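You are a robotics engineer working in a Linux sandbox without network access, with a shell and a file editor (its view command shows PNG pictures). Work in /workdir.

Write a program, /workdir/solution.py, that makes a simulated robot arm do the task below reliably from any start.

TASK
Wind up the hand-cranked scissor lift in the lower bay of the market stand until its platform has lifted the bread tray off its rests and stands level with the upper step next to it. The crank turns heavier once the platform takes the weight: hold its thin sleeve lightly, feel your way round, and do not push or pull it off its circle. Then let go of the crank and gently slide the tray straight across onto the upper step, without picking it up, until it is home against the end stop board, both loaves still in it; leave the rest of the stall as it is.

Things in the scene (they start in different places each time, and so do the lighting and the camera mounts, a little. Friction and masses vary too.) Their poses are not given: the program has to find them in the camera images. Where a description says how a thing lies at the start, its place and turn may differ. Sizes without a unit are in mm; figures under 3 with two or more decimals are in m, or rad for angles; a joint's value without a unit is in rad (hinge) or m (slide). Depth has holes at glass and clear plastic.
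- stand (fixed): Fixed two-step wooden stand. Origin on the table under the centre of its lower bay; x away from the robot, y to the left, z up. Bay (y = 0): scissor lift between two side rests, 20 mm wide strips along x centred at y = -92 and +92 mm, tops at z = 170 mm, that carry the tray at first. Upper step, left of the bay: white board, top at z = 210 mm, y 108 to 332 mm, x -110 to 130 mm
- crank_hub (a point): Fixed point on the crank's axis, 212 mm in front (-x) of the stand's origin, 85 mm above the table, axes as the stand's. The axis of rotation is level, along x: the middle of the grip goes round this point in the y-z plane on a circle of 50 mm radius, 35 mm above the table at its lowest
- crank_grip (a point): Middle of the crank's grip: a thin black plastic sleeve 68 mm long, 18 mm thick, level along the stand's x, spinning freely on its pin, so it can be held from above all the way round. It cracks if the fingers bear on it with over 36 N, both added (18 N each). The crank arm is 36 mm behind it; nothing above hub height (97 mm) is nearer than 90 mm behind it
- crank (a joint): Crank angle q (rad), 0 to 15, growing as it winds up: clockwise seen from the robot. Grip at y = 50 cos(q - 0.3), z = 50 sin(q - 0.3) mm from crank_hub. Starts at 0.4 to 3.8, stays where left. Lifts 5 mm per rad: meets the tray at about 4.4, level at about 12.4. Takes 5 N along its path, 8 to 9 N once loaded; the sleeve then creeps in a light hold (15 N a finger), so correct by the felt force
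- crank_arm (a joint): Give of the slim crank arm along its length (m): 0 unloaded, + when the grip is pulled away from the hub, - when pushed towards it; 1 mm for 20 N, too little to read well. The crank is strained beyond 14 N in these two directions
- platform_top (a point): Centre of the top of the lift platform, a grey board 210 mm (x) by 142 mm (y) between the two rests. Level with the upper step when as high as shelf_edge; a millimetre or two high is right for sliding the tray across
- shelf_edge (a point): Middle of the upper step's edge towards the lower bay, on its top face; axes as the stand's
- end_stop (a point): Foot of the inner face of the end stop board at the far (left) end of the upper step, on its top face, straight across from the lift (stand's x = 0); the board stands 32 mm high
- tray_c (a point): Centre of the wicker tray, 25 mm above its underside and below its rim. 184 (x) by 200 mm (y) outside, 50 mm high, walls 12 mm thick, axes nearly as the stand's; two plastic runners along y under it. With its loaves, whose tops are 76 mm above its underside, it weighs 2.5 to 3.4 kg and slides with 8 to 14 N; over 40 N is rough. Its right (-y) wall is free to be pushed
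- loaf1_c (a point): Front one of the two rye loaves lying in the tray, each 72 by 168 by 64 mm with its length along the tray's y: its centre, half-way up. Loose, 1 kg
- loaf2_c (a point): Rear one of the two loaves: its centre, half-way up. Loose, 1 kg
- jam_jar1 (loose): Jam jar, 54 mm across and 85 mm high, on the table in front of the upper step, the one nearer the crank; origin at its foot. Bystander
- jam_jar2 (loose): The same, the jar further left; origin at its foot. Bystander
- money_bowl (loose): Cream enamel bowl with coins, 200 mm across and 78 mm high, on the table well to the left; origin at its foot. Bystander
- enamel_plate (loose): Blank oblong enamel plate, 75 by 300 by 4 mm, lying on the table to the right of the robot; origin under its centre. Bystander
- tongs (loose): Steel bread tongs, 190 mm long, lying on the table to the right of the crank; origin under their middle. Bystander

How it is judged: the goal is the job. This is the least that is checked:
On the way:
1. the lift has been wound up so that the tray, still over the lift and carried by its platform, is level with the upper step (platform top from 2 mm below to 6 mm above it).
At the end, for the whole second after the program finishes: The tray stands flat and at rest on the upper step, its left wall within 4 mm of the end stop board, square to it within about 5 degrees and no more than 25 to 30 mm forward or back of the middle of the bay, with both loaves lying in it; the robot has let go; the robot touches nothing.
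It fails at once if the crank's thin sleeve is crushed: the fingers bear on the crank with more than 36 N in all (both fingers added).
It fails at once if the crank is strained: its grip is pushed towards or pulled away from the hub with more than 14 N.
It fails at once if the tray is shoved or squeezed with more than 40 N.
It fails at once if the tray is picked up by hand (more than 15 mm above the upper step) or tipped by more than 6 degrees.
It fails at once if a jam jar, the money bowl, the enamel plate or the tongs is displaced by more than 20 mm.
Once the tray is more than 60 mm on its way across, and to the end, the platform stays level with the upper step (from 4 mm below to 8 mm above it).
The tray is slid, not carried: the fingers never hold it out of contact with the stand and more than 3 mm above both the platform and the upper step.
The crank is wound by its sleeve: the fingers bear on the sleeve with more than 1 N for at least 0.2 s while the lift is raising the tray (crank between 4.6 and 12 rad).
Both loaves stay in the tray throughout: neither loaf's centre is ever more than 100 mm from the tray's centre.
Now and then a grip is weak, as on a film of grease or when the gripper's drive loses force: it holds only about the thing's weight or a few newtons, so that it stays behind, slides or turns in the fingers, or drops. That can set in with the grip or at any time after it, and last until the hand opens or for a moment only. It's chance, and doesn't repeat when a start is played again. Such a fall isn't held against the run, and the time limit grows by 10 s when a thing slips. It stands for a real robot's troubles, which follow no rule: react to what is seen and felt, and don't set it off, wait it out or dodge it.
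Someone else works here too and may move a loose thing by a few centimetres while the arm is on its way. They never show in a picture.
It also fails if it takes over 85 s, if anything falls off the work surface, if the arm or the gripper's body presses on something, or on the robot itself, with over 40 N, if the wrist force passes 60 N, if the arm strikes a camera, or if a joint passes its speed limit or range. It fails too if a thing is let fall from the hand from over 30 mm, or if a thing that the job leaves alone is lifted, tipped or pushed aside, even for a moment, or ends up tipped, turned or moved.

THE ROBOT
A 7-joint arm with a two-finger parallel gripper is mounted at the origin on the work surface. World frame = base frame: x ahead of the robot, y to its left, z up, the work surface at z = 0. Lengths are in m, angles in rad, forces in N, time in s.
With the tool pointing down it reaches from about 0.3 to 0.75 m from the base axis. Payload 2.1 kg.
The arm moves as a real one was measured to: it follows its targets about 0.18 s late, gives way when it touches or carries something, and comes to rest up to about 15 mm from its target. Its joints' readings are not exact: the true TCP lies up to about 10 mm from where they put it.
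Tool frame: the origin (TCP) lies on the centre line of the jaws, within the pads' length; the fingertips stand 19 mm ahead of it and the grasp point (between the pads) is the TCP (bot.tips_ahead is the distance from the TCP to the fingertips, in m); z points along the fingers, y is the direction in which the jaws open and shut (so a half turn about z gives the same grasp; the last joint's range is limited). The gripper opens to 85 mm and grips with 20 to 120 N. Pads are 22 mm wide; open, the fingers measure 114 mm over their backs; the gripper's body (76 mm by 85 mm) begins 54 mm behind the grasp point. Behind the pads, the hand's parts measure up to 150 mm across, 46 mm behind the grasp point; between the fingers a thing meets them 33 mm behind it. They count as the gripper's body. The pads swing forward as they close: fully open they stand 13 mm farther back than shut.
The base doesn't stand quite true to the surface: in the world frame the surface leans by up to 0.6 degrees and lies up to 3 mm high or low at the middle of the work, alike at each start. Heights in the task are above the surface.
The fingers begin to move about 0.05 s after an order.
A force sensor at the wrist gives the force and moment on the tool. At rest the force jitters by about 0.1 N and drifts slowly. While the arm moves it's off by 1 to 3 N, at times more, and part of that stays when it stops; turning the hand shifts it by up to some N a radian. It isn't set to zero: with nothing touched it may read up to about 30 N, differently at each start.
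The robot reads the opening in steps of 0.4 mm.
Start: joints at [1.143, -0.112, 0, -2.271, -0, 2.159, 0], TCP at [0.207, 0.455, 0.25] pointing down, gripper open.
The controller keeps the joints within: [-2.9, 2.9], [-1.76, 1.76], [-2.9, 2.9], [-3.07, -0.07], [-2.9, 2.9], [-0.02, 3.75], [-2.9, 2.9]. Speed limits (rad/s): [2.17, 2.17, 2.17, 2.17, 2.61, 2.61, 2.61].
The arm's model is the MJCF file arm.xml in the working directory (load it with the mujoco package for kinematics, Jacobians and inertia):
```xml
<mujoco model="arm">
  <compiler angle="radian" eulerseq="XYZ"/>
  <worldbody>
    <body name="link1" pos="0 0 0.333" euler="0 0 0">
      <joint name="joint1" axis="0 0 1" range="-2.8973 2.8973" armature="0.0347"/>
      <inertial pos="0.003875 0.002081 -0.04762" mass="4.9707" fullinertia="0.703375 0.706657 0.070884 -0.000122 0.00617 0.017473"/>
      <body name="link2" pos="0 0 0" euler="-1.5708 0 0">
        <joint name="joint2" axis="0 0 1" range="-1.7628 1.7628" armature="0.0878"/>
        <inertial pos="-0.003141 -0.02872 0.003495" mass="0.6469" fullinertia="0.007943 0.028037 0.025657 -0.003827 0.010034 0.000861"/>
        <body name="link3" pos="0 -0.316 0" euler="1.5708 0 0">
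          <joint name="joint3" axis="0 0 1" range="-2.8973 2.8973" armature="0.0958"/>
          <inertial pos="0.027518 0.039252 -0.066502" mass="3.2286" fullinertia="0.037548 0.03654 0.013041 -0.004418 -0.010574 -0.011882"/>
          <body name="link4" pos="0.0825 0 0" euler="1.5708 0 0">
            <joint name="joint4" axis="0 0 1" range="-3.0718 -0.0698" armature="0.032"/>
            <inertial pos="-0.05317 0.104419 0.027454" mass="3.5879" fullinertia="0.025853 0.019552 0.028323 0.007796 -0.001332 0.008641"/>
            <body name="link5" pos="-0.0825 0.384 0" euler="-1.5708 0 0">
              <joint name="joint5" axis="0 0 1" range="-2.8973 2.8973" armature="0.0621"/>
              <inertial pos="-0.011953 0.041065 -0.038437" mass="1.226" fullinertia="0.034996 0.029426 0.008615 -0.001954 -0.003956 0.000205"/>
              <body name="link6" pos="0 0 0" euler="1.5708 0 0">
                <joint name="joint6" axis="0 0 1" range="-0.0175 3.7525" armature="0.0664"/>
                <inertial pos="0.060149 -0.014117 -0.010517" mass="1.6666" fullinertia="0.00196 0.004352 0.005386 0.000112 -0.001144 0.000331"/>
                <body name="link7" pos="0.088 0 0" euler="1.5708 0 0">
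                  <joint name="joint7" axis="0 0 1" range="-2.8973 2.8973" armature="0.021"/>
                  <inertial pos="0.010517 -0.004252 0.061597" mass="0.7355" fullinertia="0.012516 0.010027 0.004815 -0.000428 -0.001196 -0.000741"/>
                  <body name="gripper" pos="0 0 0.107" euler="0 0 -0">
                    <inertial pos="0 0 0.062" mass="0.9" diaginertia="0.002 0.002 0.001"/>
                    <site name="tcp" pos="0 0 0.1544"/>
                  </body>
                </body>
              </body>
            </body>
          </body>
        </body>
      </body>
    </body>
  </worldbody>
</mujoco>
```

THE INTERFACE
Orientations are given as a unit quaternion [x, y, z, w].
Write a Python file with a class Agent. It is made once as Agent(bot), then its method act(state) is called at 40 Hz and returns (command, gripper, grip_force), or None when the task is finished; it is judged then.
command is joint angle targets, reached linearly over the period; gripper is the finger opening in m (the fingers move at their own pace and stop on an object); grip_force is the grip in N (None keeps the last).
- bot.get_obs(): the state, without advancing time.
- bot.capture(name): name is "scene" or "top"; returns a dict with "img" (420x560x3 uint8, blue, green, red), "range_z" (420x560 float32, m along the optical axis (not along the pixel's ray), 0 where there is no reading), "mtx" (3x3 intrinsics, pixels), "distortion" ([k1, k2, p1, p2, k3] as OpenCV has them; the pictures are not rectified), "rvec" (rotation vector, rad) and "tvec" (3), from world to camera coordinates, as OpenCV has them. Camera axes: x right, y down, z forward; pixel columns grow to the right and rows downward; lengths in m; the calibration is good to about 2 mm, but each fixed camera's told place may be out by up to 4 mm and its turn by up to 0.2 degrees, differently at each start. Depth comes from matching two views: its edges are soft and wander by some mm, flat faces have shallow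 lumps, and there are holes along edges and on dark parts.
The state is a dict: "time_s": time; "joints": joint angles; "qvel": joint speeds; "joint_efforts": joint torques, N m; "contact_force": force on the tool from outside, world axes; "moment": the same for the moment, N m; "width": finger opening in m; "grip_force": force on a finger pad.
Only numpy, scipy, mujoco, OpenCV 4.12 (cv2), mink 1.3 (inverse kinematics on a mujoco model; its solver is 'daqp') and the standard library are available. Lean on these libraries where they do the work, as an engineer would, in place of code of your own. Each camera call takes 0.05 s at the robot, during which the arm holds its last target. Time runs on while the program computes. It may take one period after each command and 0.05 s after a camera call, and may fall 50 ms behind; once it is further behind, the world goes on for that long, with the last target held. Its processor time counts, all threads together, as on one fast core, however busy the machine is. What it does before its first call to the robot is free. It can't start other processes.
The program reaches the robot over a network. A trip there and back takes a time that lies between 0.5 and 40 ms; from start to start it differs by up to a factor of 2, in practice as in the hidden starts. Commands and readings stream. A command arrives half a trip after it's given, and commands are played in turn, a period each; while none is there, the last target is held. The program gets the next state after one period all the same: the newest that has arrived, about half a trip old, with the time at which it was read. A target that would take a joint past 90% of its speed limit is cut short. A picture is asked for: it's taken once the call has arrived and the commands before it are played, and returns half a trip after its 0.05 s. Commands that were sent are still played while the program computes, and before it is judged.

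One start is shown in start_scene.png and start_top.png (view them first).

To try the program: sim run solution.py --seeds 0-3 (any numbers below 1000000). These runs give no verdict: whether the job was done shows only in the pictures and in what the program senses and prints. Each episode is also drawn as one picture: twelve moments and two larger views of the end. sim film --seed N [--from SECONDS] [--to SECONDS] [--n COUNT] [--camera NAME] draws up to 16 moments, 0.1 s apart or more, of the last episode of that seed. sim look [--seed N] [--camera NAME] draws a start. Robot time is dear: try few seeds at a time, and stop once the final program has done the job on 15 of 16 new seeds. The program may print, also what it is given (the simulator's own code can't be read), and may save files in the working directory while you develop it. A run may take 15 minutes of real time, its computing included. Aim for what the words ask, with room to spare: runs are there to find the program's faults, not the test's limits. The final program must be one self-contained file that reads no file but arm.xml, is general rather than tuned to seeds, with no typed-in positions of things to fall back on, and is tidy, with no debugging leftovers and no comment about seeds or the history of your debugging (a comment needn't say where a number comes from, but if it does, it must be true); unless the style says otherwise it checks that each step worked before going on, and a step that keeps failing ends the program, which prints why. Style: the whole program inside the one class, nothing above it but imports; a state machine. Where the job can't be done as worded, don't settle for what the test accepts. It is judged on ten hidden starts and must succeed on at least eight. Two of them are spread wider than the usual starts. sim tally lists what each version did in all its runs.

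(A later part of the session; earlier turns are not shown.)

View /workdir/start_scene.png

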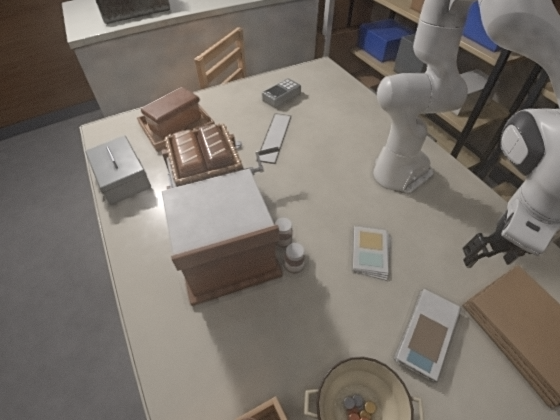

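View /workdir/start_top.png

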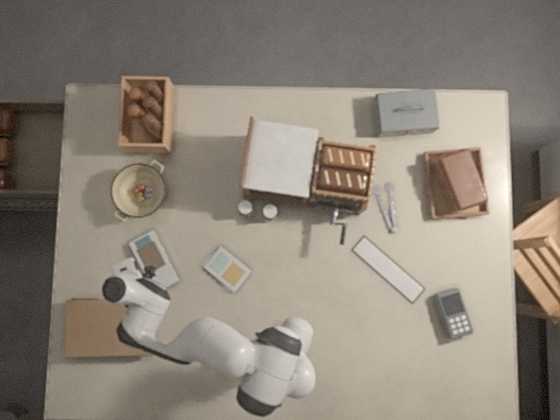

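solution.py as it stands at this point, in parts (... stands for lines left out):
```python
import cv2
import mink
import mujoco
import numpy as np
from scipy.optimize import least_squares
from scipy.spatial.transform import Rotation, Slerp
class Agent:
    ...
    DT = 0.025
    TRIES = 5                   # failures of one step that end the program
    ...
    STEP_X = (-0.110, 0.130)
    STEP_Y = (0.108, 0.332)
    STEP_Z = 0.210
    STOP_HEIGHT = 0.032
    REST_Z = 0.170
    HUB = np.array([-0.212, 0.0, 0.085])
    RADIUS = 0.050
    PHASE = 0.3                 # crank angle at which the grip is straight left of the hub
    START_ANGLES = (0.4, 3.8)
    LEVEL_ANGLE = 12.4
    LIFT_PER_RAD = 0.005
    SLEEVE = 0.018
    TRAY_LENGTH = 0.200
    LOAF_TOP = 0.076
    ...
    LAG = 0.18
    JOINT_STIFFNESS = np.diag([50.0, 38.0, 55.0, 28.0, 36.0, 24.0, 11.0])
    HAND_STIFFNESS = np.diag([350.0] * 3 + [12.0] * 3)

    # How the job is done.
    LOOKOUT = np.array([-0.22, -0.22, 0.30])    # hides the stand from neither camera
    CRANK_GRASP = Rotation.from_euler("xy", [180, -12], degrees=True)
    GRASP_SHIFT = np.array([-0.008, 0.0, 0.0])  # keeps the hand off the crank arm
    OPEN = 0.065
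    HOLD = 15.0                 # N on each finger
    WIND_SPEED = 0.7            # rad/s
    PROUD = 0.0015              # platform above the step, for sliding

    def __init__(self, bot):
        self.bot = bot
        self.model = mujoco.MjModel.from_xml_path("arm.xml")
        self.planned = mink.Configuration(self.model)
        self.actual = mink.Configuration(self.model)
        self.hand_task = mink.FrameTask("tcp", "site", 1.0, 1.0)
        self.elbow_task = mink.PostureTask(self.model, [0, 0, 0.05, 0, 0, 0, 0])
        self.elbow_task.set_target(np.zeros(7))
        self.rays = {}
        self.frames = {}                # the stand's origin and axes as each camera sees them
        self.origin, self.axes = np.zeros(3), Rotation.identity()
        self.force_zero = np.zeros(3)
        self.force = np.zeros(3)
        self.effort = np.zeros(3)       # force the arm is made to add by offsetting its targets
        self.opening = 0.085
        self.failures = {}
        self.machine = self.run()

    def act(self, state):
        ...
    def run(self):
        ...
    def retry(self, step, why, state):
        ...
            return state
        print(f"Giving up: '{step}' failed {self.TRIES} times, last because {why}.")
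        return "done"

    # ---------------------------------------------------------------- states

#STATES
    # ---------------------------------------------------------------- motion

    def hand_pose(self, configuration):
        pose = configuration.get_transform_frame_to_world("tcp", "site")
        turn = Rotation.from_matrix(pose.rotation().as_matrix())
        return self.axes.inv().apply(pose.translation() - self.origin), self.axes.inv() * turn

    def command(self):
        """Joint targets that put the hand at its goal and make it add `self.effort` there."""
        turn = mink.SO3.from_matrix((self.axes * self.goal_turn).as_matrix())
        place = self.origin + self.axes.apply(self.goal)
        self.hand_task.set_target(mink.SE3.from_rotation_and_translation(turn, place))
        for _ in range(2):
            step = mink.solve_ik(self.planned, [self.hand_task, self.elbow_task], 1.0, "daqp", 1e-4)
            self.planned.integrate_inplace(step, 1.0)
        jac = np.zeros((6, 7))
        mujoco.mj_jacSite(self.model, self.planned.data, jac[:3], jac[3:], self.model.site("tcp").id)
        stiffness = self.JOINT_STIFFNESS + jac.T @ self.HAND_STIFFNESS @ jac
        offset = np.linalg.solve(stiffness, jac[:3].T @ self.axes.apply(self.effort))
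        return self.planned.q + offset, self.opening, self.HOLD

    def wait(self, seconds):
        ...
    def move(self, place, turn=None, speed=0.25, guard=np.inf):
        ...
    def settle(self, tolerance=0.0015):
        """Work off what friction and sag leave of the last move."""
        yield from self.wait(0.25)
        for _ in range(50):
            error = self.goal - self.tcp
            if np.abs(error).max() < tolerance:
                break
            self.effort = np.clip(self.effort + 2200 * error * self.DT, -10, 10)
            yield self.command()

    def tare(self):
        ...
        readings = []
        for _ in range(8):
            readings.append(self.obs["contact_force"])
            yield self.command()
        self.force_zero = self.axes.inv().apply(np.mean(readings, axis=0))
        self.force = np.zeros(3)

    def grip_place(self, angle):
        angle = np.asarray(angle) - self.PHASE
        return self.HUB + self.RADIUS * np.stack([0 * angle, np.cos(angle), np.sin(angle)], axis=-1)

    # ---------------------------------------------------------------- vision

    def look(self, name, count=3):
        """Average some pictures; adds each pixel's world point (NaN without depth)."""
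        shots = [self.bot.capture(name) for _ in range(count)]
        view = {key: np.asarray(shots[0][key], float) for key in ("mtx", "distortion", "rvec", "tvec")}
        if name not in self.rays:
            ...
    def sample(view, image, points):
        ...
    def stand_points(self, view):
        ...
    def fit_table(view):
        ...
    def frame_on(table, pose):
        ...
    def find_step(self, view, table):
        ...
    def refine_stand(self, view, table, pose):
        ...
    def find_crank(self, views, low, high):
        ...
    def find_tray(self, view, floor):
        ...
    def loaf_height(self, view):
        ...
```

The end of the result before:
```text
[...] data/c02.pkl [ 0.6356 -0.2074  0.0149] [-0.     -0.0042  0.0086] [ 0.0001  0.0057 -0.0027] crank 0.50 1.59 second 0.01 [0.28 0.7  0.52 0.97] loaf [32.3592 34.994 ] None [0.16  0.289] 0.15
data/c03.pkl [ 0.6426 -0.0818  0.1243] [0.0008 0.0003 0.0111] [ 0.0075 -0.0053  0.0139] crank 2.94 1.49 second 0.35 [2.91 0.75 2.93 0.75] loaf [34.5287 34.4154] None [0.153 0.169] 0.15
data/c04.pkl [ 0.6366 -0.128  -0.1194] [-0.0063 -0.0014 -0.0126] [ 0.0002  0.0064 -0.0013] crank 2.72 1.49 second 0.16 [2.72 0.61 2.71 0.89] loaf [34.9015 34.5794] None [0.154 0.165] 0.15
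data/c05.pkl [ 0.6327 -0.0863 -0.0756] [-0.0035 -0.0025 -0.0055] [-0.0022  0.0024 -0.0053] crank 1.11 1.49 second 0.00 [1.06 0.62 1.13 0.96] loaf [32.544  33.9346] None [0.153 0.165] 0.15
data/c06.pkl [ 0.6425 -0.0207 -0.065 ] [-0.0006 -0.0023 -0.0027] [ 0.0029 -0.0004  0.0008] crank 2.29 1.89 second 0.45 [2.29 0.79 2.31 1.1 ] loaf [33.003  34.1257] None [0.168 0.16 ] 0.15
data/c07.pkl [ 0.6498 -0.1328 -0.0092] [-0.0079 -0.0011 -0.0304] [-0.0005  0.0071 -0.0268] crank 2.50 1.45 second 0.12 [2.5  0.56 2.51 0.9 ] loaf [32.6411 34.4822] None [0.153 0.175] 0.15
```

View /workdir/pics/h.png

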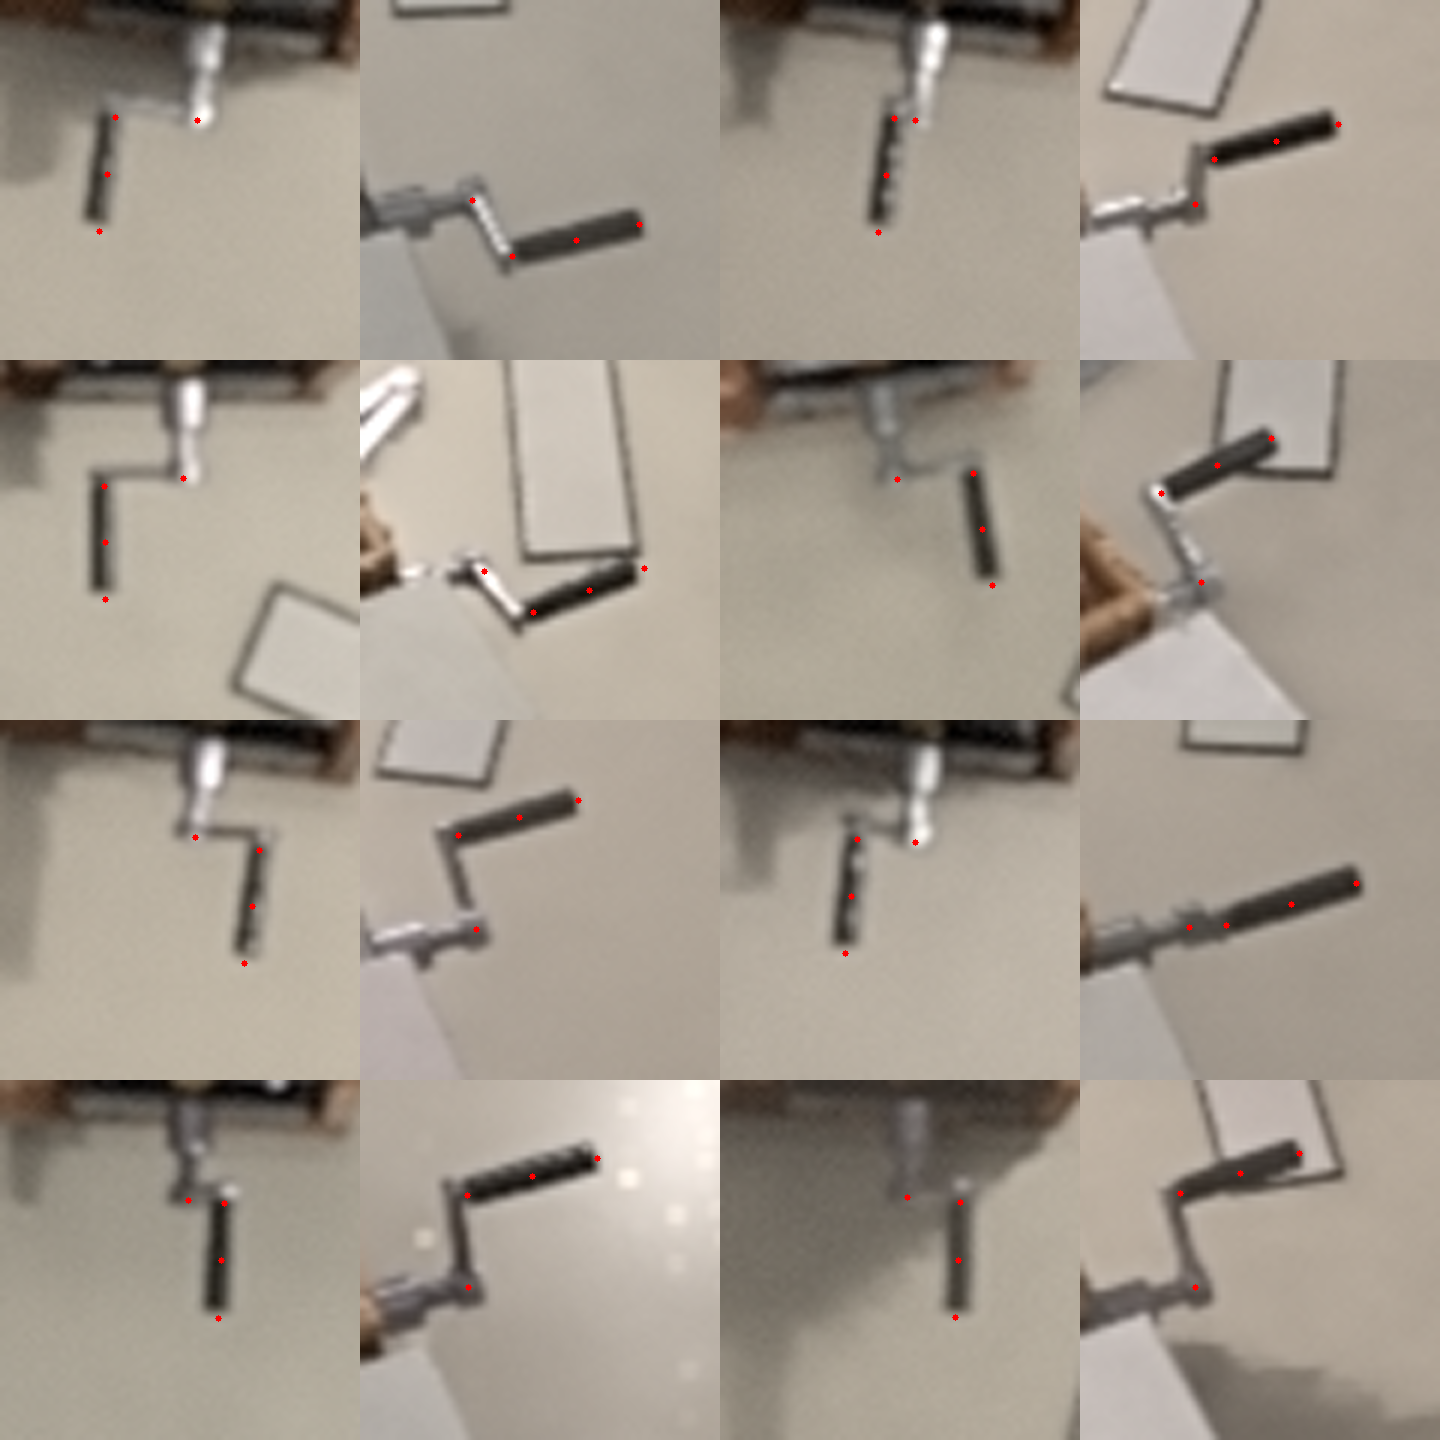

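```bash
cd /workdir; cat > dev/states.txt <<'E'
    def survey(self):
        """Find the stand, the crank's angle and the loaves' height."""
        yield from ()
        views = [self.look("top", 4), self.look("scene")]
        tables = [self.fit_table(view) for view in views]
        rough = self.find_step(views[0], tables[0])
        if rough is None:
            return self.retry("survey", "the upper step is not to be seen", "survey")
        poses = [self.refine_stand(view, table, rough) for view, table in zip(views, tables)]
        for view, table, pose in zip(views, tables, poses):
            self.frames[view["name"]] = self.frame_on(table, pose)
        self.angle = self.find_crank(views, self.START_ANGLES[0] - 0.4, self.START_ANGLES[1] + 0.4)
        self.loaves_at_rest = self.loaf_height(views[1])
        if self.angle is None or self.loaves_at_rest is None:
            return self.retry("survey", "the crank or the bread is not to be seen", "survey")
        trust = [0.35, 0.65]    # the scene camera is much the nearer
        self.origin, axes = self.frame_on(np.dot(trust, tables), np.dot(trust, poses))
        self.axes = Rotation.from_matrix(axes)
        self.planned.update(self.obs["joints"])
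        self.goal, self.goal_turn = self.hand_pose(self.planned)
        self.target_angle = self.LEVEL_ANGLE - 0.2
        return "reach"

    def reach(self):
        """Bring the open fingers down on either side of the sleeve."""
        sleeve = self.grip_place(self.angle) + self.GRASP_SHIFT
        self.opening = self.OPEN
        yield from self.move(np.array([sleeve[0] - 0.02, sleeve[1], 0.22]), self.CRANK_GRASP)
        yield from self.move(sleeve + [-0.005, 0, 0.05], speed=0.15)
        yield from self.settle(0.003)
        yield from self.tare()
        if not (yield from self.move(sleeve, speed=0.06, guard=6.0)):
            return self.retry("crank", "the fingers met something on the way down", "find_again")
        yield from self.settle()
        return "grasp"

    def grasp(self):
        yield from self.tare()
        while self.opening > 0.0 and self.obs["grip_force"] < 16.5:
            self.opening -= (0.03 if self.opening > 0.024 else 0.005) * self.DT
            self.effort[1] += 4 * self.force[1] * self.DT
            yield self.command()
        yield from self.wait(1)
        return "done"

E
cat > dev/wrap.txt <<'E'


import pickle, os, sys
Base = Agent
class Agent(Base):
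    def __init__(s, bot):
        Base.__init__(s, bot); s.log=[]; s.views=[]
    def look(s,name,count=3):
        v=Base.look(s,name,count); s.views.append((s.obs['time_s'],{k:(x.astype('f4') if k=='points' else x) for k,x in v.items()})); return v
    def act(s, st):
        r = Base.act(s, st)
        g=s.machine.gi_yieldfrom
        s.log.append(dict(st, state=g.__name__ if g else 'end', cmd=r, tcp=s.tcp.copy(), goal=s.goal.copy(), F=s.force.copy(), eff=s.effort.copy(), angle=s.angle, M=s.axes.inv().apply(st['moment']),
              loc={k:np.array(v,float) for k,v in g.gi_frame.f_locals.items() if isinstance(v,(float,int,np.ndarray))} if g else {}, centre=np.array(getattr(s,'centre',np.zeros(3)))))
        if r is None:
            os.makedirs('/workdir/logs',exist_ok=True); k=len(os.listdir('/workdir/logs')); print('log',k)
            pickle.dump((s.log,s.views,s.frames),open('/workdir/logs/%03d.pkl'%k,'wb'))
        return r
E
python - <<'E'
s=open('solution.py').read().replace('#STATES\n',open('dev/states.txt').read()); open('solution.py','w').write(s)
E
cat solution.py dev/wrap.txt > dev/w.py; sim run dev/w.py --seeds 0
python - <<'E'
import pickle,numpy as np
np.set_printoptions(precision=1,suppress=True,linewidth=150)
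L=pickle.load(open('logs/000.pkl','rb'))[0]
for i,l in enumerate(L[:-1]):
    if i%(3 if l['state']=='grasp' else 10)==0: print(l['state'],round(l['time_s'],2),l['tcp']*1e3,(l['goal']-l['tcp'])*1e3,l['F'],l['eff'],'%.1f %.1f %.1f'%(l['cmd'][1]*1e3,l['width']*1e3,l['grip_force']))
E
```

```text
seed 0: ran (10.87 s, 0.07 s of it while the program computed)
  peaks (forces smoothed over 0.04 s; joint_speed as a share of its limit): {'wrist_N': 2.34, 'joint_speed': 0.48}
  printed:
      0.0 s  survey
      0.0 s  reach
      5.5 s  grasp
    log 0
seed 0 drawn, picture: /workdir/pics/film_10_0.png
1 run
reach 0.0 [207.3 454.8 248.7] [-702.6   40.    -3.5] [ 1.7  3.2 -5.4] [0. 0. 0.] 65.0 85.3 0.0
reach 0.71 [-495.2  494.2  244.3] [ 11.  -18.8  -0.2] [  1.7   6.9 -10.7] [0. 0. 0.] 65.0 65.2 0.0
reach 0.96 [-481.8  477.5  236.8] [ 25.6 -50.9   4.5] [  1.5   7.1 -11.8] [0. 0. 0.] 65.0 65.2 0.0
reach 1.21 [-447.1  428.4  233.7] [ 31.7 -73.1   3.6] [  3.8   8.3 -11.3] [0. 0. 0.] 65.0 65.2 0.0
reach 1.46 [-401.5  352.3  232.6] [ 33.8 -80.4   0. ] [  4.4   6.6 -11.6] [0. 0. 0.] 65.0 65.2 0.0
reach 1.71 [-353.6  264.   229. ] [ 33.6 -75.4  -1.1] [  6.    6.1 -10.6] [0. 0. 0.] 65.0 65.2 0.0
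reach 1.96 [-309.8  179.   224.8] [ 30.6 -61.6  -0.9] [  7.7   3.7 -10.3] [0. 0. 0.] 65.0 65.2 0.0
reach 2.21 [-275.1  107.9  223.5] [ 24.  -39.4  -2.4] [  5.7   2.9 -10.3] [0. 0. 0.] 65.0 65.2 0.0
reach 2.46 [-255.5   61.8  221.1] [ 15.4 -12.6  -1.1] [  7.3   2.6 -10.4] [0. 0. 0.] 65.0 65.2 0.0
reach 2.71 [-248.6   48.1  215.8] [ 14.9   0.9 -27.5] [  6.8   2.6 -10. ] [0. 0. 0.] 65.0 65.2 0.0
reach 2.96 [-236.4   50.1  189.7] [ 11.3  -1.  -44.5] [ 7.   3.  -8.4] [0. 0. 0.] 65.0 65.2 0.0
reach 3.21 [-232.2   50.8  144. ] [ 7.2 -1.7  0.8] [  7.1   2.6 -11.4] [0. 0. 0.] 65.0 65.2 0.0
reach 3.46 [-231.2   50.6  139.3] [ 6.2 -1.5  5.5] [  6.6   3.1 -10. ] [ 3.7 -0.8  3.1] 65.0 65.2 0.0
reach 3.71 [-222.2   49.9  146.4] [-2.8 -0.9 -1.6] [ 7.1  2.7 -9.9] [ 4.5 -1.   3.8] 65.0 65.2 0.0
reach 3.96 [-220.5   49.7  147.7] [-4.4 -0.7 -4. ] [-0.2  0.1 -0.2] [ 4.4 -1.   3.7] 65.0 65.2 0.0
reach 4.21 [-220.3   49.7  147.8] [ -3.   -0.7 -19.8] [-0.2  0.   0.1] [ 3.  -0.7  2.5] 65.0 65.2 0.0
reach 4.46 [-219.6   50.1  135.3] [ -1.5  -1.  -30. ] [-0.1  0.6  0.3] [ 0.9 -0.2  0.8] 65.0 65.2 0.0
reach 4.71 [-222.2   50.2  107.4] [  2.2  -1.1 -12.6] [-0.1 -0.5 -0.1] [ 0. -0.  0.] 65.0 65.2 0.0
reach 4.96 [-224.6   50.1   93. ] [ 4.6 -1.   1.8] [-0.   0.3 -0.6] [ 0. -0.  0.] 65.0 65.2 0.0
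reach 5.21 [-224.1   50.1   93.1] [ 4.1 -1.1  1.7] [-0.2 -0.2 -0.3] [ 2.5 -0.6  1.1] 65.0 65.2 0.0
grasp 5.48 [-221.1   50.2   94.9] [ 1.1 -1.2 -0.1] [-0.3  0.  -0.1] [ 3.9 -1.2  1.6] 65.0 65.2 0.0
grasp 5.56 [-220.1   50.    95.5] [ 0.1 -1.  -0.7] [-0.1  0.1  0.1] [ 3.9 -1.2  1.6] 65.0 65.2 0.0
grasp 5.63 [-219.4   49.8   96. ] [-0.6 -0.7 -1.2] [-0.3  0.3 -0. ] [ 3.9 -1.2  1.6] 65.0 65.2 0.0
grasp 5.71 [-219.    49.6   96.2] [-1.  -0.6 -1.4] [0.  0.1 0. ] [ 3.9 -1.2  1.6] 65.0 65.2 0.0
grasp 5.78 [-218.9   49.6   96.3] [-1.1 -0.5 -1.5] [-0.   0.1 -0.1] [ 3.9 -1.2  1.6] 65.0 65.2 0.0
grasp 5.86 [-218.9   49.6   96.3] [-1.1 -0.5 -1.5] [-0.   0.1 -0.1] [ 3.9 -1.2  1.6] 62.8 65.2 0.0
grasp 5.93 [-218.9   49.6   96.3] [-1.1 -0.5 -1.5] [-0.1  0.1 -0.2] [ 3.9 -1.2  1.6] 60.5 63.0 0.0
grasp 6.01 [-218.9   49.6   96.3] [-1.1 -0.5 -1.5] [-0.1  0.1 -0.2] [ 3.9 -1.1  1.6] 58.2 60.8 0.0
grasp 6.08 [-218.9   49.6   96.3] [-1.1 -0.5 -1.5] [-0.1  0.1 -0.2] [ 3.9 -1.1  1.6] 56.0 58.7 0.0
grasp 6.16 [-218.9   49.6   96.3] [-1.1 -0.5 -1.5] [-0.1  0.  -0.2] [ 3.9 -1.1  1.6] 53.7 56.2 0.0
grasp 6.23 [-218.9   49.6   96.3] [-1.1 -0.5 -1.5] [-0.1  0.  -0.2] [ 3.9 -1.1  1.6] 51.5 54.0 0.0
grasp 6.31 [-218.9   49.6   96.3] [-1.1 -0.5 -1.5] [-0.2  0.  -0.3] [ 3.9 -1.1  1.6] 49.2 51.8 0.0
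grasp 6.38 [-218.9   49.6   96.3] [-1.1 -0.5 -1.5] [-0.1  0.  -0.3] [ 3.9 -1.1  1.6] 47.0 49.7 0.0
grasp 6.46 [-218.9   49.6   96.3] [-1.1 -0.5 -1.5] [-0.1  0.  -0.2] [ 3.9 -1.1  1.6] 44.7 47.2 0.0
grasp 6.53 [-218.9   49.6   96.3] [-1.1 -0.5 -1.5] [-0.1 -0.  -0.1] [ 3.9 -1.1  1.6] 42.5 45.0 0.0
grasp 6.61 [-218.9   49.6   96.3] [-1.1 -0.5 -1.5] [-0.   0.1 -0.2] [ 3.9 -1.1  1.6] 40.2 42.8 0.0
grasp 6.68 [-218.9   49.6   96.3] [-1.1 -0.5 -1.5] [-0.   0.1 -0.2] [ 3.9 -1.1  1.6] 38.0 40.7 0.0
grasp 6.76 [-218.9   49.6   96.3] [-1.1 -0.5 -1.5] [-0.1  0.  -0.1] [ 3.9 -1.   1.6] 35.7 38.2 0.0
grasp 6.83 [-218.9   49.6   96.3] [-1.1 -0.5 -1.5] [-0.1  0.1 -0.1] [ 3.9 -1.   1.6] 33.5 36.0 0.0
grasp 6.91 [-218.9   49.6   96.3] [-1.1 -0.5 -1.5] [-0.2  0.1 -0.2] [ 3.9 -1.   1.6] 31.2 33.8 0.0
grasp 6.98 [-218.9   49.6   96.3] [-1.1 -0.5 -1.5] [-0.1  0.1 -0.1] [ 3.9 -1.   1.6] 29.0 31.7 0.0
grasp 7.06 [-218.9   49.6   96.3] [-1.1 -0.5 -1.5] [-0.1  0.  -0.2] [ 3.9 -1.   1.6] 26.7 29.2 0.0
grasp 7.13 [-218.9   49.6   96.3] [-1.1 -0.5 -1.5] [-0.2  0.1 -0.2] [ 3.9 -1.   1.6] 24.5 27.0 0.0
grasp 7.21 [-218.9   49.6   96.3] [-1.1 -0.5 -1.5] [-0.2  0.1 -0.1] [ 3.9 -0.9  1.6] 23.5 24.8 0.0
grasp 7.28 [-218.9   49.6   96.3] [-1.1 -0.5 -1.5] [-0.1  0.1 -0.1] [ 3.9 -0.9  1.6] 23.1 23.4 0.0
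grasp 7.36 [-218.9   49.6   96.3] [-1.1 -0.5 -1.5] [-0.1  0.1 -0.2] [ 3.9 -0.9  1.6] 22.7 23.0 0.0
grasp 7.43 [-218.9   49.6   96.3] [-1.1 -0.5 -1.5] [-0.1  0.  -0.1] [ 3.9 -0.9  1.6] 22.4 22.7 0.0
grasp 7.51 [-218.9   49.6   96.3] [-1.1 -0.5 -1.5] [-0.1  0.1 -0.2] [ 3.9 -0.9  1.6] 22.0 22.3 0.0
grasp 7.58 [-218.9   49.6   96.3] [-1.1 -0.5 -1.5] [-0.   0.1 -0.2] [ 3.9 -0.8  1.6] 21.6 22.0 0.0
grasp 7.66 [-218.9   49.6   96.3] [-1.1 -0.5 -1.5] [-0.   0.1 -0.1] [ 3.9 -0.8  1.6] 21.2 21.6 0.0
grasp 7.73 [-218.9   49.6   96.3] [-1.1 -0.5 -1.5] [-0.   0.1 -0.1] [ 3.9 -0.8  1.6] 20.9 21.2 0.0
grasp 7.81 [-218.9   49.6   96.3] [-1.1 -0.5 -1.5] [-0.   0.1 -0.2] [ 3.9 -0.8  1.6] 20.5 20.9 0.0
grasp 7.88 [-218.9   49.6   96.3] [-1.1 -0.5 -1.5] [-0.1 -0.1 -0.1] [ 3.9 -0.8  1.6] 20.1 20.5 0.1
grasp 7.96 [-218.9   49.5   96.3] [-1.1 -0.5 -1.5] [-0.2 -0.6 -0. ] [ 3.9 -0.9  1.6] 19.7 20.2 0.4
grasp 8.03 [-218.9   49.3   96.3] [-1.1 -0.3 -1.5] [-0.3 -0.8 -0. ] [ 3.9 -1.1  1.6] 19.4 19.8 0.4
grasp 8.11 [-218.9   49.1   96.3] [-1.1 -0.1 -1.5] [-0.3 -0.6  0.1] [ 3.9 -1.3  1.6] 19.0 19.4 0.4
grasp 8.18 [-218.9   48.9   96.3] [-1.1  0.1 -1.5] [-0.5 -0.6  0.1] [ 3.9 -1.5  1.6] 18.6 19.1 0.3
grasp 8.26 [-218.9   48.7   96.3] [-1.1  0.3 -1.5] [-0.5 -0.6  0.2] [ 3.9 -1.7  1.6] 18.2 18.7 0.3
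grasp 8.33 [-218.8   48.5   96.3] [-1.2  0.5 -1.5] [-0.7 -0.8  0.2] [ 3.9 -1.9  1.6] 17.9 18.4 0.4
grasp 8.41 [-218.8   48.4   96.3] [-1.2  0.6 -1.5] [-1.2 -0.2  0.4] [ 3.9 -2.   1.6] 17.5 18.0 3.8
grasp 8.48 [-218.8   48.4   96.3] [-1.2  0.6 -1.5] [-1.5  0.1  0.8] [ 3.9 -2.   1.6] 17.1 17.6 9.6
grasp 8.56 [-218.8   48.4   96.3] [-1.2  0.6 -1.5] [-1.8  0.3  1.2] [ 3.9 -2.   1.6] 16.9 17.6 16.5
grasp 8.63 [-218.8   48.4   96.3] [-1.2  0.6 -1.5] [-2.   0.4  1.3] [ 3.9 -2.   1.6] 16.9 17.3 19.4
grasp 8.71 [-218.8   48.4   96.3] [-1.2  0.6 -1.5] [-2.   0.3  1.3] [ 3.9 -2.   1.6] 16.9 17.3 19.4
grasp 8.78 [-218.8   48.4   96.3] [-1.2  0.6 -1.5] [-2.   0.4  1.4] [ 3.9 -2.   1.6] 16.9 17.3 19.4
grasp 8.86 [-218.8   48.4   96.3] [-1.2  0.6 -1.5] [-2.   0.3  1.4] [ 3.9 -2.   1.6] 16.9 17.3 19.4
grasp 8.93 [-218.8   48.4   96.3] [-1.2  0.6 -1.5] [-2.1  0.3  1.4] [ 3.9 -2.   1.6] 16.9 17.3 19.4
grasp 9.01 [-218.8   48.4   96.3] [-1.2  0.6 -1.5] [-2.   0.4  1.4] [ 3.9 -2.   1.6] 16.9 17.3 19.4
grasp 9.08 [-218.8   48.4   96.3] [-1.2  0.6 -1.5] [-2.1  0.4  1.4] [ 3.9 -2.   1.6] 16.9 17.3 19.4
grasp 9.16 [-218.8   48.4   96.3] [-1.2  0.6 -1.5] [-2.   0.4  1.4] [ 3.9 -2.   1.6] 16.9 17.3 19.4
grasp 9.23 [-218.8   48.4   96.3] [-1.2  0.6 -1.5] [-2.1  0.3  1.4] [ 3.9 -2.   1.6] 16.9 17.3 19.4
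grasp 9.31 [-218.8   48.4   96.3] [-1.2  0.6 -1.5] [-2.   0.3  1.4] [ 3.9 -2.   1.6] 16.9 17.3 19.4
grasp 9.38 [-218.8   48.4   96.3] [-1.2  0.6 -1.5] [-2.   0.5  1.3] [ 3.9 -2.   1.6] 16.9 17.3 19.4
grasp 9.46 [-218.8   48.4   96.3] [-1.2  0.6 -1.5] [-2.   0.4  1.4] [ 3.9 -2.   1.6] 16.9 17.3 19.4
grasp 9.53 [-218.8   48.4   96.3] [-1.2  0.6 -1.5] [-2.   0.4  1.3] [ 3.9 -2.   1.6] 16.9 17.3 19.4
```

```bash
cd /workdir; python - <<'E'
s=open('solution.py').read()
a=s.index('    def reach(self):'); b=s.index('    # ---------------------------------------------------------------- motion')
s=s[:a]+'''    def reach(self):
        """Bring the open fingers down on either side of the sleeve."""
        sleeve = self.grip_place(self.angle) + self.GRASP_SHIFT
        self.opening = self.OPEN
        yield from self.move(np.array([sleeve[0] - 0.01, sleeve[1], 0.22]), self.CRANK_GRASP)
        yield from self.move(sleeve + [0, 0, 0.05], speed=0.15)
        yield from self.wait(0.2)
        yield from self.tare()
        if not (yield from self.move(sleeve, speed=0.06, guard=6.0)):
            return self.retry("crank", "the fingers met something on the way down", "find_again")
        yield from self.settle()
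        return "grasp"

    def grasp(self):
        """Close slowly, giving way sideways, until the sleeve is held lightly."""
        yield from self.tare()
        firm = 0
        for _ in range(200):
            if self.opening > self.SLEEVE + 0.0005:
                rate = 0.04 if self.opening > 0.036 else 0.016
                self.opening -= rate / (1 + (self.force[1] / 3) ** 2) * self.DT
            else:
                self.regulate_hold()
            self.goal[1] += 0.004 * self.force[1] * self.DT
            firm = firm + 1 if self.obs["grip_force"] > self.HOLD - 2.5 else 0
            if firm > 6:
                self.centre = self.tcp - (self.grip_place(self.angle) - self.HUB)
                self.centre_at_grasp = self.centre.copy()
                self.effort += 800 * (self.goal - self.tcp)
                return "wind"
            yield self.command()
        return self.retry("crank", "the fingers got no hold of the sleeve", "find_again")

    def wind(self):
        """Turn the crank to the target angle, steering by the felt force.

        The hand is led round a circle whose centre is corrected by where the crank lets
        it go. The effort along the path makes up the hand's lag; the efforts across the
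        path are adjusted until nothing is felt there.
        """
        sense = np.sign(self.target_angle - self.angle)
        lead, speed = self.angle, 0.0
        effort = self.crank_axes(self.angle) @ self.effort
        usual_load, slack_time = 0.0, 0.0
        while sense * (self.target_angle - self.angle) > 0.04:
            self.follow_crank()
            axial, radial, load = self.crank_axes(self.angle) @ self.force * [1, 1, -sense]
            behind = sense * (lead - self.angle)

            wanted = min(self.WIND_SPEED, 0.15 + abs(self.target_angle - self.angle))
            wanted *= np.clip(1.6 - abs(radial) / 5, 0, 1) * np.clip(2 - behind / 0.15, 0, 1)
            speed += np.clip(wanted - speed, -3 * self.DT, self.DT)
            lead += sense * speed * self.DT
            effort += self.DT * np.array([1.5 * axial, 3.0 * radial, sense * 40 * behind])
            ahead = lead + sense * speed * self.LAG
            self.goal = self.centre + self.grip_place(ahead) - self.HUB
            self.effort = (effort + [0, 0.3 * radial, 0]) @ self.crank_axes(self.angle + sense * speed * self.LAG)
            self.regulate_hold()

            usual_load += (load - usual_load) * self.DT / 1.0
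            slack_time = slack_time + self.DT if usual_load > 3 and load < 0.5 * usual_load else 0.0
            trouble = None
            if self.obs["grip_force"] < 0.5 * self.HOLD:
                trouble = "the hold went weak"
            elif slack_time > 0.12:
                trouble = "the sleeve is slipping"
            elif np.abs(self.centre - self.centre_at_grasp).max() > 0.010:
                trouble = "the sleeve has crept too far"
            elif abs(radial) > 9 or load > 18 or abs(effort[2]) > 30:
                trouble = "the crank resists"
            if trouble:
                return self.retry("crank", trouble, "find_again")
            yield self.command()
        yield from self.relax()
        return "gauge"

    def gauge(self):
        """Still holding the crank, see how far the tray has yet to rise."""
        short = self.lift_shortfall()
        if short is None:
            return self.retry("level", "the bread is not to be seen", "gauge")
        self.target_angle = min(self.angle + short / self.LIFT_PER_RAD, self.LEVEL_ANGLE + 1.5)
        if abs(short) > 0.001:
            return self.retry("level", f"{1000 * short:.1f} mm to go", "wind")
        yield from self.let_go()
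        return "inspect"

    def find_again(self):
        """After a lost hold: let go, stand aside and see where the crank was left."""
        yield from self.let_go()
        angle = self.find_crank([self.look("top"), self.look("scene")], self.angle - 1.5, self.angle + 1.5)
        if angle is None:
            return self.retry("crank", "the sleeve is not to be seen", "find_again")
        self.angle = angle
        return "reach"

    def inspect(self):
        """From the lookout, see where the tray is and what is left to do."""
        yield from ()
        self.tray = self.find_tray(self.look("top", 4), self.STEP_Z)
        if self.tray is None:
            return self.retry("tray", "the tray is not to be seen", "inspect")
        gap = self.STEP_Y[1] - self.TRAY_LENGTH / 2 - self.tray[1]
        print(f"         tray {1000 * gap:.0f} mm from the end stop, {1000 * self.tray[0]:.0f} mm off the middle, "
              f"turned {np.degrees(self.tray[2]):.1f} degrees")
        if self.felt_stop and gap < 0.008:
            if abs(self.tray[0]) < 0.022 and abs(self.tray[2]) < 0.08:
                print("The tray is home.")
                return "done"
            return self.retry("tray", "it is at the end stop but not straight", "slide")
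        if self.tray[1] < 0.02:
            short = self.lift_shortfall()
            if short is not None and not -0.003 < short < 0.002:
                self.target_angle = self.angle + short / self.LIFT_PER_RAD
                return self.retry("level", f"{1000 * short:.1f} mm to go", "find_again")
        return "slide"

    def slide(self):
        """Push the tray's right wall with both fingertips, apart, until the end stop is felt."""
        offset = self.PUSH_POSE.apply([0, 0, self.PUSH_REACH]) + [0, 0.010, 0]
        wall = np.array([self.tray[0], self.tray[1] - self.TRAY_LENGTH / 2, self.PUSH_HEIGHT]) - offset
        home = self.STEP_Y[1] - self.TRAY_LENGTH - offset[1]
        start = wall - [0, 0.03, 0]
        self.opening = self.OPEN
        yield from self.move(start + [0, -0.01, 0.09], self.PUSH_POSE)
        yield from self.wait(0.2)
        yield from self.tare()
        if (yield from self.move(start, speed=0.1, guard=8.0)):
            yield from self.settle(0.003)
            yield from self.tare()
            self.felt_stop = yield from self.push(wall[1], home)
        else:
            self.felt_stop = False
        yield from self.move(self.tcp - [0, 0.025, 0], speed=0.05)
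        yield from self.move(self.goal + [0, -0.01, 0.09], speed=0.15)
        yield from self.move(self.LOOKOUT)
        yield from self.wait(0.3)
        self.slides += 1
        if self.felt_stop and self.slides == 1:
            return "inspect"
        return self.retry("tray", "pushed again" if self.felt_stop else "it stopped short of the end stop", "inspect")

    # ---------------------------------------------------------------- crank and tray

    def grip_place(self, angle):
        angle = np.asarray(angle) - self.PHASE
        return self.HUB + self.RADIUS * np.stack([0 * angle, np.cos(angle), np.sin(angle)], axis=-1)

    def crank_axes(self, angle):
        """Rows: along the crank's axis, outward along its arm, onward along the grip's path."""
        return Rotation.from_euler("x", self.PHASE - angle).as_matrix()

    def follow_crank(self):
        """Update the crank's angle and its centre, as the hand finds them."""
        _, outward, onward = self.crank_axes(self.angle)
        arm = self.tcp - self.centre
        self.angle += np.arctan2(arm @ onward, arm @ outward)
        self.centre += 1.4 * self.DT * (np.hypot(*arm[1:]) - self.RADIUS) * outward

    def regulate_hold(self):
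        """The gripper's least force would crack the sleeve, so the opening sets the squeeze.

        It never closes past TIGHTEST, so a drive that regains its force cannot crush.
        """
        excess = self.obs["grip_force"] - self.HOLD
        change = (3e-4 if excess > 0 else 1.5e-4) * excess * self.DT
        self.opening = max(self.opening + change, self.TIGHTEST)

    def relax(self):
        """Stop driving the crank and let the forces on it die away."""
        for _ in range(20):
            self.follow_crank()
            self.effort += 4 * self.force * self.DT
            self.regulate_hold()
            yield self.command()

    def let_go(self):
        """Open the fingers, lift them clear of the crank and go to the lookout."""
        self.opening = self.OPEN
        self.goal, self.effort = self.tcp.copy(), np.zeros(3)
        yield from self.wait(0.5)
        if self.goal[2] < 0.2:
            yield from self.move(np.array([self.goal[0] - 0.01, self.goal[1], 0.22]), speed=0.15)
        yield from self.move(self.LOOKOUT)
        yield from self.wait(0.3)

    def lift_shortfall(self):
        """How much higher the tray should be for sliding across, or None if it is not seen."""
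        height = self.loaf_height(self.look("scene"))
        if height is None:
            return None
        return self.STEP_Z + self.PROUD - self.REST_Z - (height - self.loaves_at_rest)

    def push(self, first_touch, home):
        """Move along y until something resists. True if that happened where the end stop is."""
        speed, drags = 0.0, []
        while self.tcp[1] < home + 0.025:
            load = -self.force[1]
            limit = min(np.median(drags) + 8, 26) if len(drags) > 20 else 22
            if load > limit:
                yield from self.wait(0.4)
                return self.tcp[1] > home - 0.02
            if first_touch + 0.02 < self.tcp[1] < home - 0.02:
                drags.append(load)
            careful = not first_touch + 0.02 < self.tcp[1] < home - 0.03
            speed += np.clip((0.02 if careful else 0.045) - speed, -0.1 * self.DT, 0.1 * self.DT)
            self.goal[1] += speed * self.DT
            self.effort = np.clip(self.effort + 800 * (self.goal - self.tcp) * [1, 0, 1] * self.DT, -8, 8)
            yield self.command()
        return False

'''+s[b:]
a=s.rindex('    def grip_place(self, angle):'); b=s.index('    # ---------------------------------------------------------------- vision')
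s=s[:a]+s[b:]
s=s.replace('''    HOLD = 15.0                 # N on each finger
''','''    HOLD = 14.0                 # N on each finger
    TIGHTEST = 0.0171           # least opening ordered while on the sleeve
    LEAST_GRIP = 20.0           # the gripper's lowest force setting
''').replace('self.opening, self.HOLD\n','self.opening, self.LEAST_GRIP\n').replace('2200 * error','1700 * error')
s=s.replace('''for sliding

''','''for sliding
    PUSH_POSE = Rotation.from_euler("xzx", [180, -90, 20], degrees=True)
    PUSH_REACH = 0.012          # TCP to fingertips at the opening OPEN
    PUSH_HEIGHT = 0.232         # of the fingertips on the tray's wall

''',1).replace('''        self.failures = {}
''','''        self.failures = {}
        self.felt_stop = False
        self.slides = 0
''')
open('solution.py','w').write(s)
E
cat > dev/pl.py <<'E'
import pickle,numpy as np,sys,cv2
np.set_printoptions(precision=1,suppress=True,linewidth=170)
def plot(k,t0=0,t1=99):
    L=[l for l in pickle.load(open('logs/%03d.pkl'%k,'rb'))[0][1:-1] if t0<=l['time_s']<=t1]
    t=np.array([l['time_s'] for l in L]); g=lambda n:np.array([l[n] for l in L]); a=g('angle')-.3; F=g('F')
    fr=F[:,1]*np.cos(a)+F[:,2]*np.sin(a); ft=F[:,1]*np.sin(a)-F[:,2]*np.cos(a)
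    c=g('centre')-[-.212,0,.085]; c[g('centre')[:,0]==0]=0
    rho=np.hypot(*(g('tcp')-g('centre'))[:,1:].T)-.05
    P=[('Fx(b) rad(g) load(r) angle(k)',[F[:,0],fr,ft,a+.3],-10,15),('grip(b) open-17mm*10(g) width(r)',[g('grip_force'),(np.array([l['cmd'][1] for l in L])-.017)*1e4,(g('width')-.017)*1e4],0,20),
       ('centre-hub xyz mm, rho(k)',list(c.T*1e3)+[rho*1e3],-15,15),('F xyz',F.T,-25,15),('goal-tcp',(g('goal')-g('tcp')).T*1e3,-20,40)]
    out=[]
    for n,ys,lo,hi in P:
        im=np.full((230,1500,3),255,'u1'); X=lambda x:(x-t[0])/(t[-1]-t[0])*1499; Y=lambda y:229-(np.clip(y,lo,hi)-lo)/(hi-lo)*229
        for v in range(lo,hi+1,5): cv2.line(im,(0,int(Y(v))),(1500,int(Y(v))),(120,)*3 if v==0 else (220,)*3); cv2.putText(im,str(v),(0,int(Y(v))),0,.4,0)
        for v in range(int(t[0]),int(t[-1])+1,2): cv2.line(im,(int(X(v)),0),(int(X(v)),230),(230,)*3); cv2.putText(im,str(v),(int(X(v)),225),0,.4,0)
        for y,col in zip(ys,[(255,0,0),(0,160,0),(0,0,255),(0,0,0)]): cv2.polylines(im,[np.c_[X(t),Y(y)].astype('i4')],False,col)
        cv2.putText(im,n,(40,14),0,.5,0); out.append(im)
    cv2.imwrite('pics/pl.png',np.vstack(out))
plot(int(sys.argv[1]),*map(float,sys.argv[2:]))
E
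cat solution.py dev/wrap.txt > dev/w.py; sim run dev/w.py --seeds 0; python dev/pl.py 1
```

View /workdir/pics/pl.png

```text
seed 0: ran (66.02 s, 0.25 s of it while the program computed)
  peaks (forces smoothed over 0.04 s; joint_speed as a share of its limit): {'wrist_N': 16.3, 'joint_speed': 0.58}
  printed:
      0.0 s  survey
      0.0 s  reach
      5.3 s  grasp
      8.3 s  wind
             crank: the crank resists
     16.1 s  find_again
     19.1 s  reach
     23.8 s  grasp
     27.0 s  wind
     39.9 s  gauge
             level: 2.9 mm to go
     39.9 s  wind
     43.1 s  gauge
     46.1 s  inspect
             tray 228 mm from the end stop, 7 mm off the middle, turned 0.7 degrees
     46.1 s  slide
     64.3 s  inspect
             tray -2 mm from the end stop, -0 mm off the middle, turned 1.5 degrees
    The tray is home.
    log 1
seed 0 drawn, picture: /workdir/pics/film_11_0.png
1 run
```

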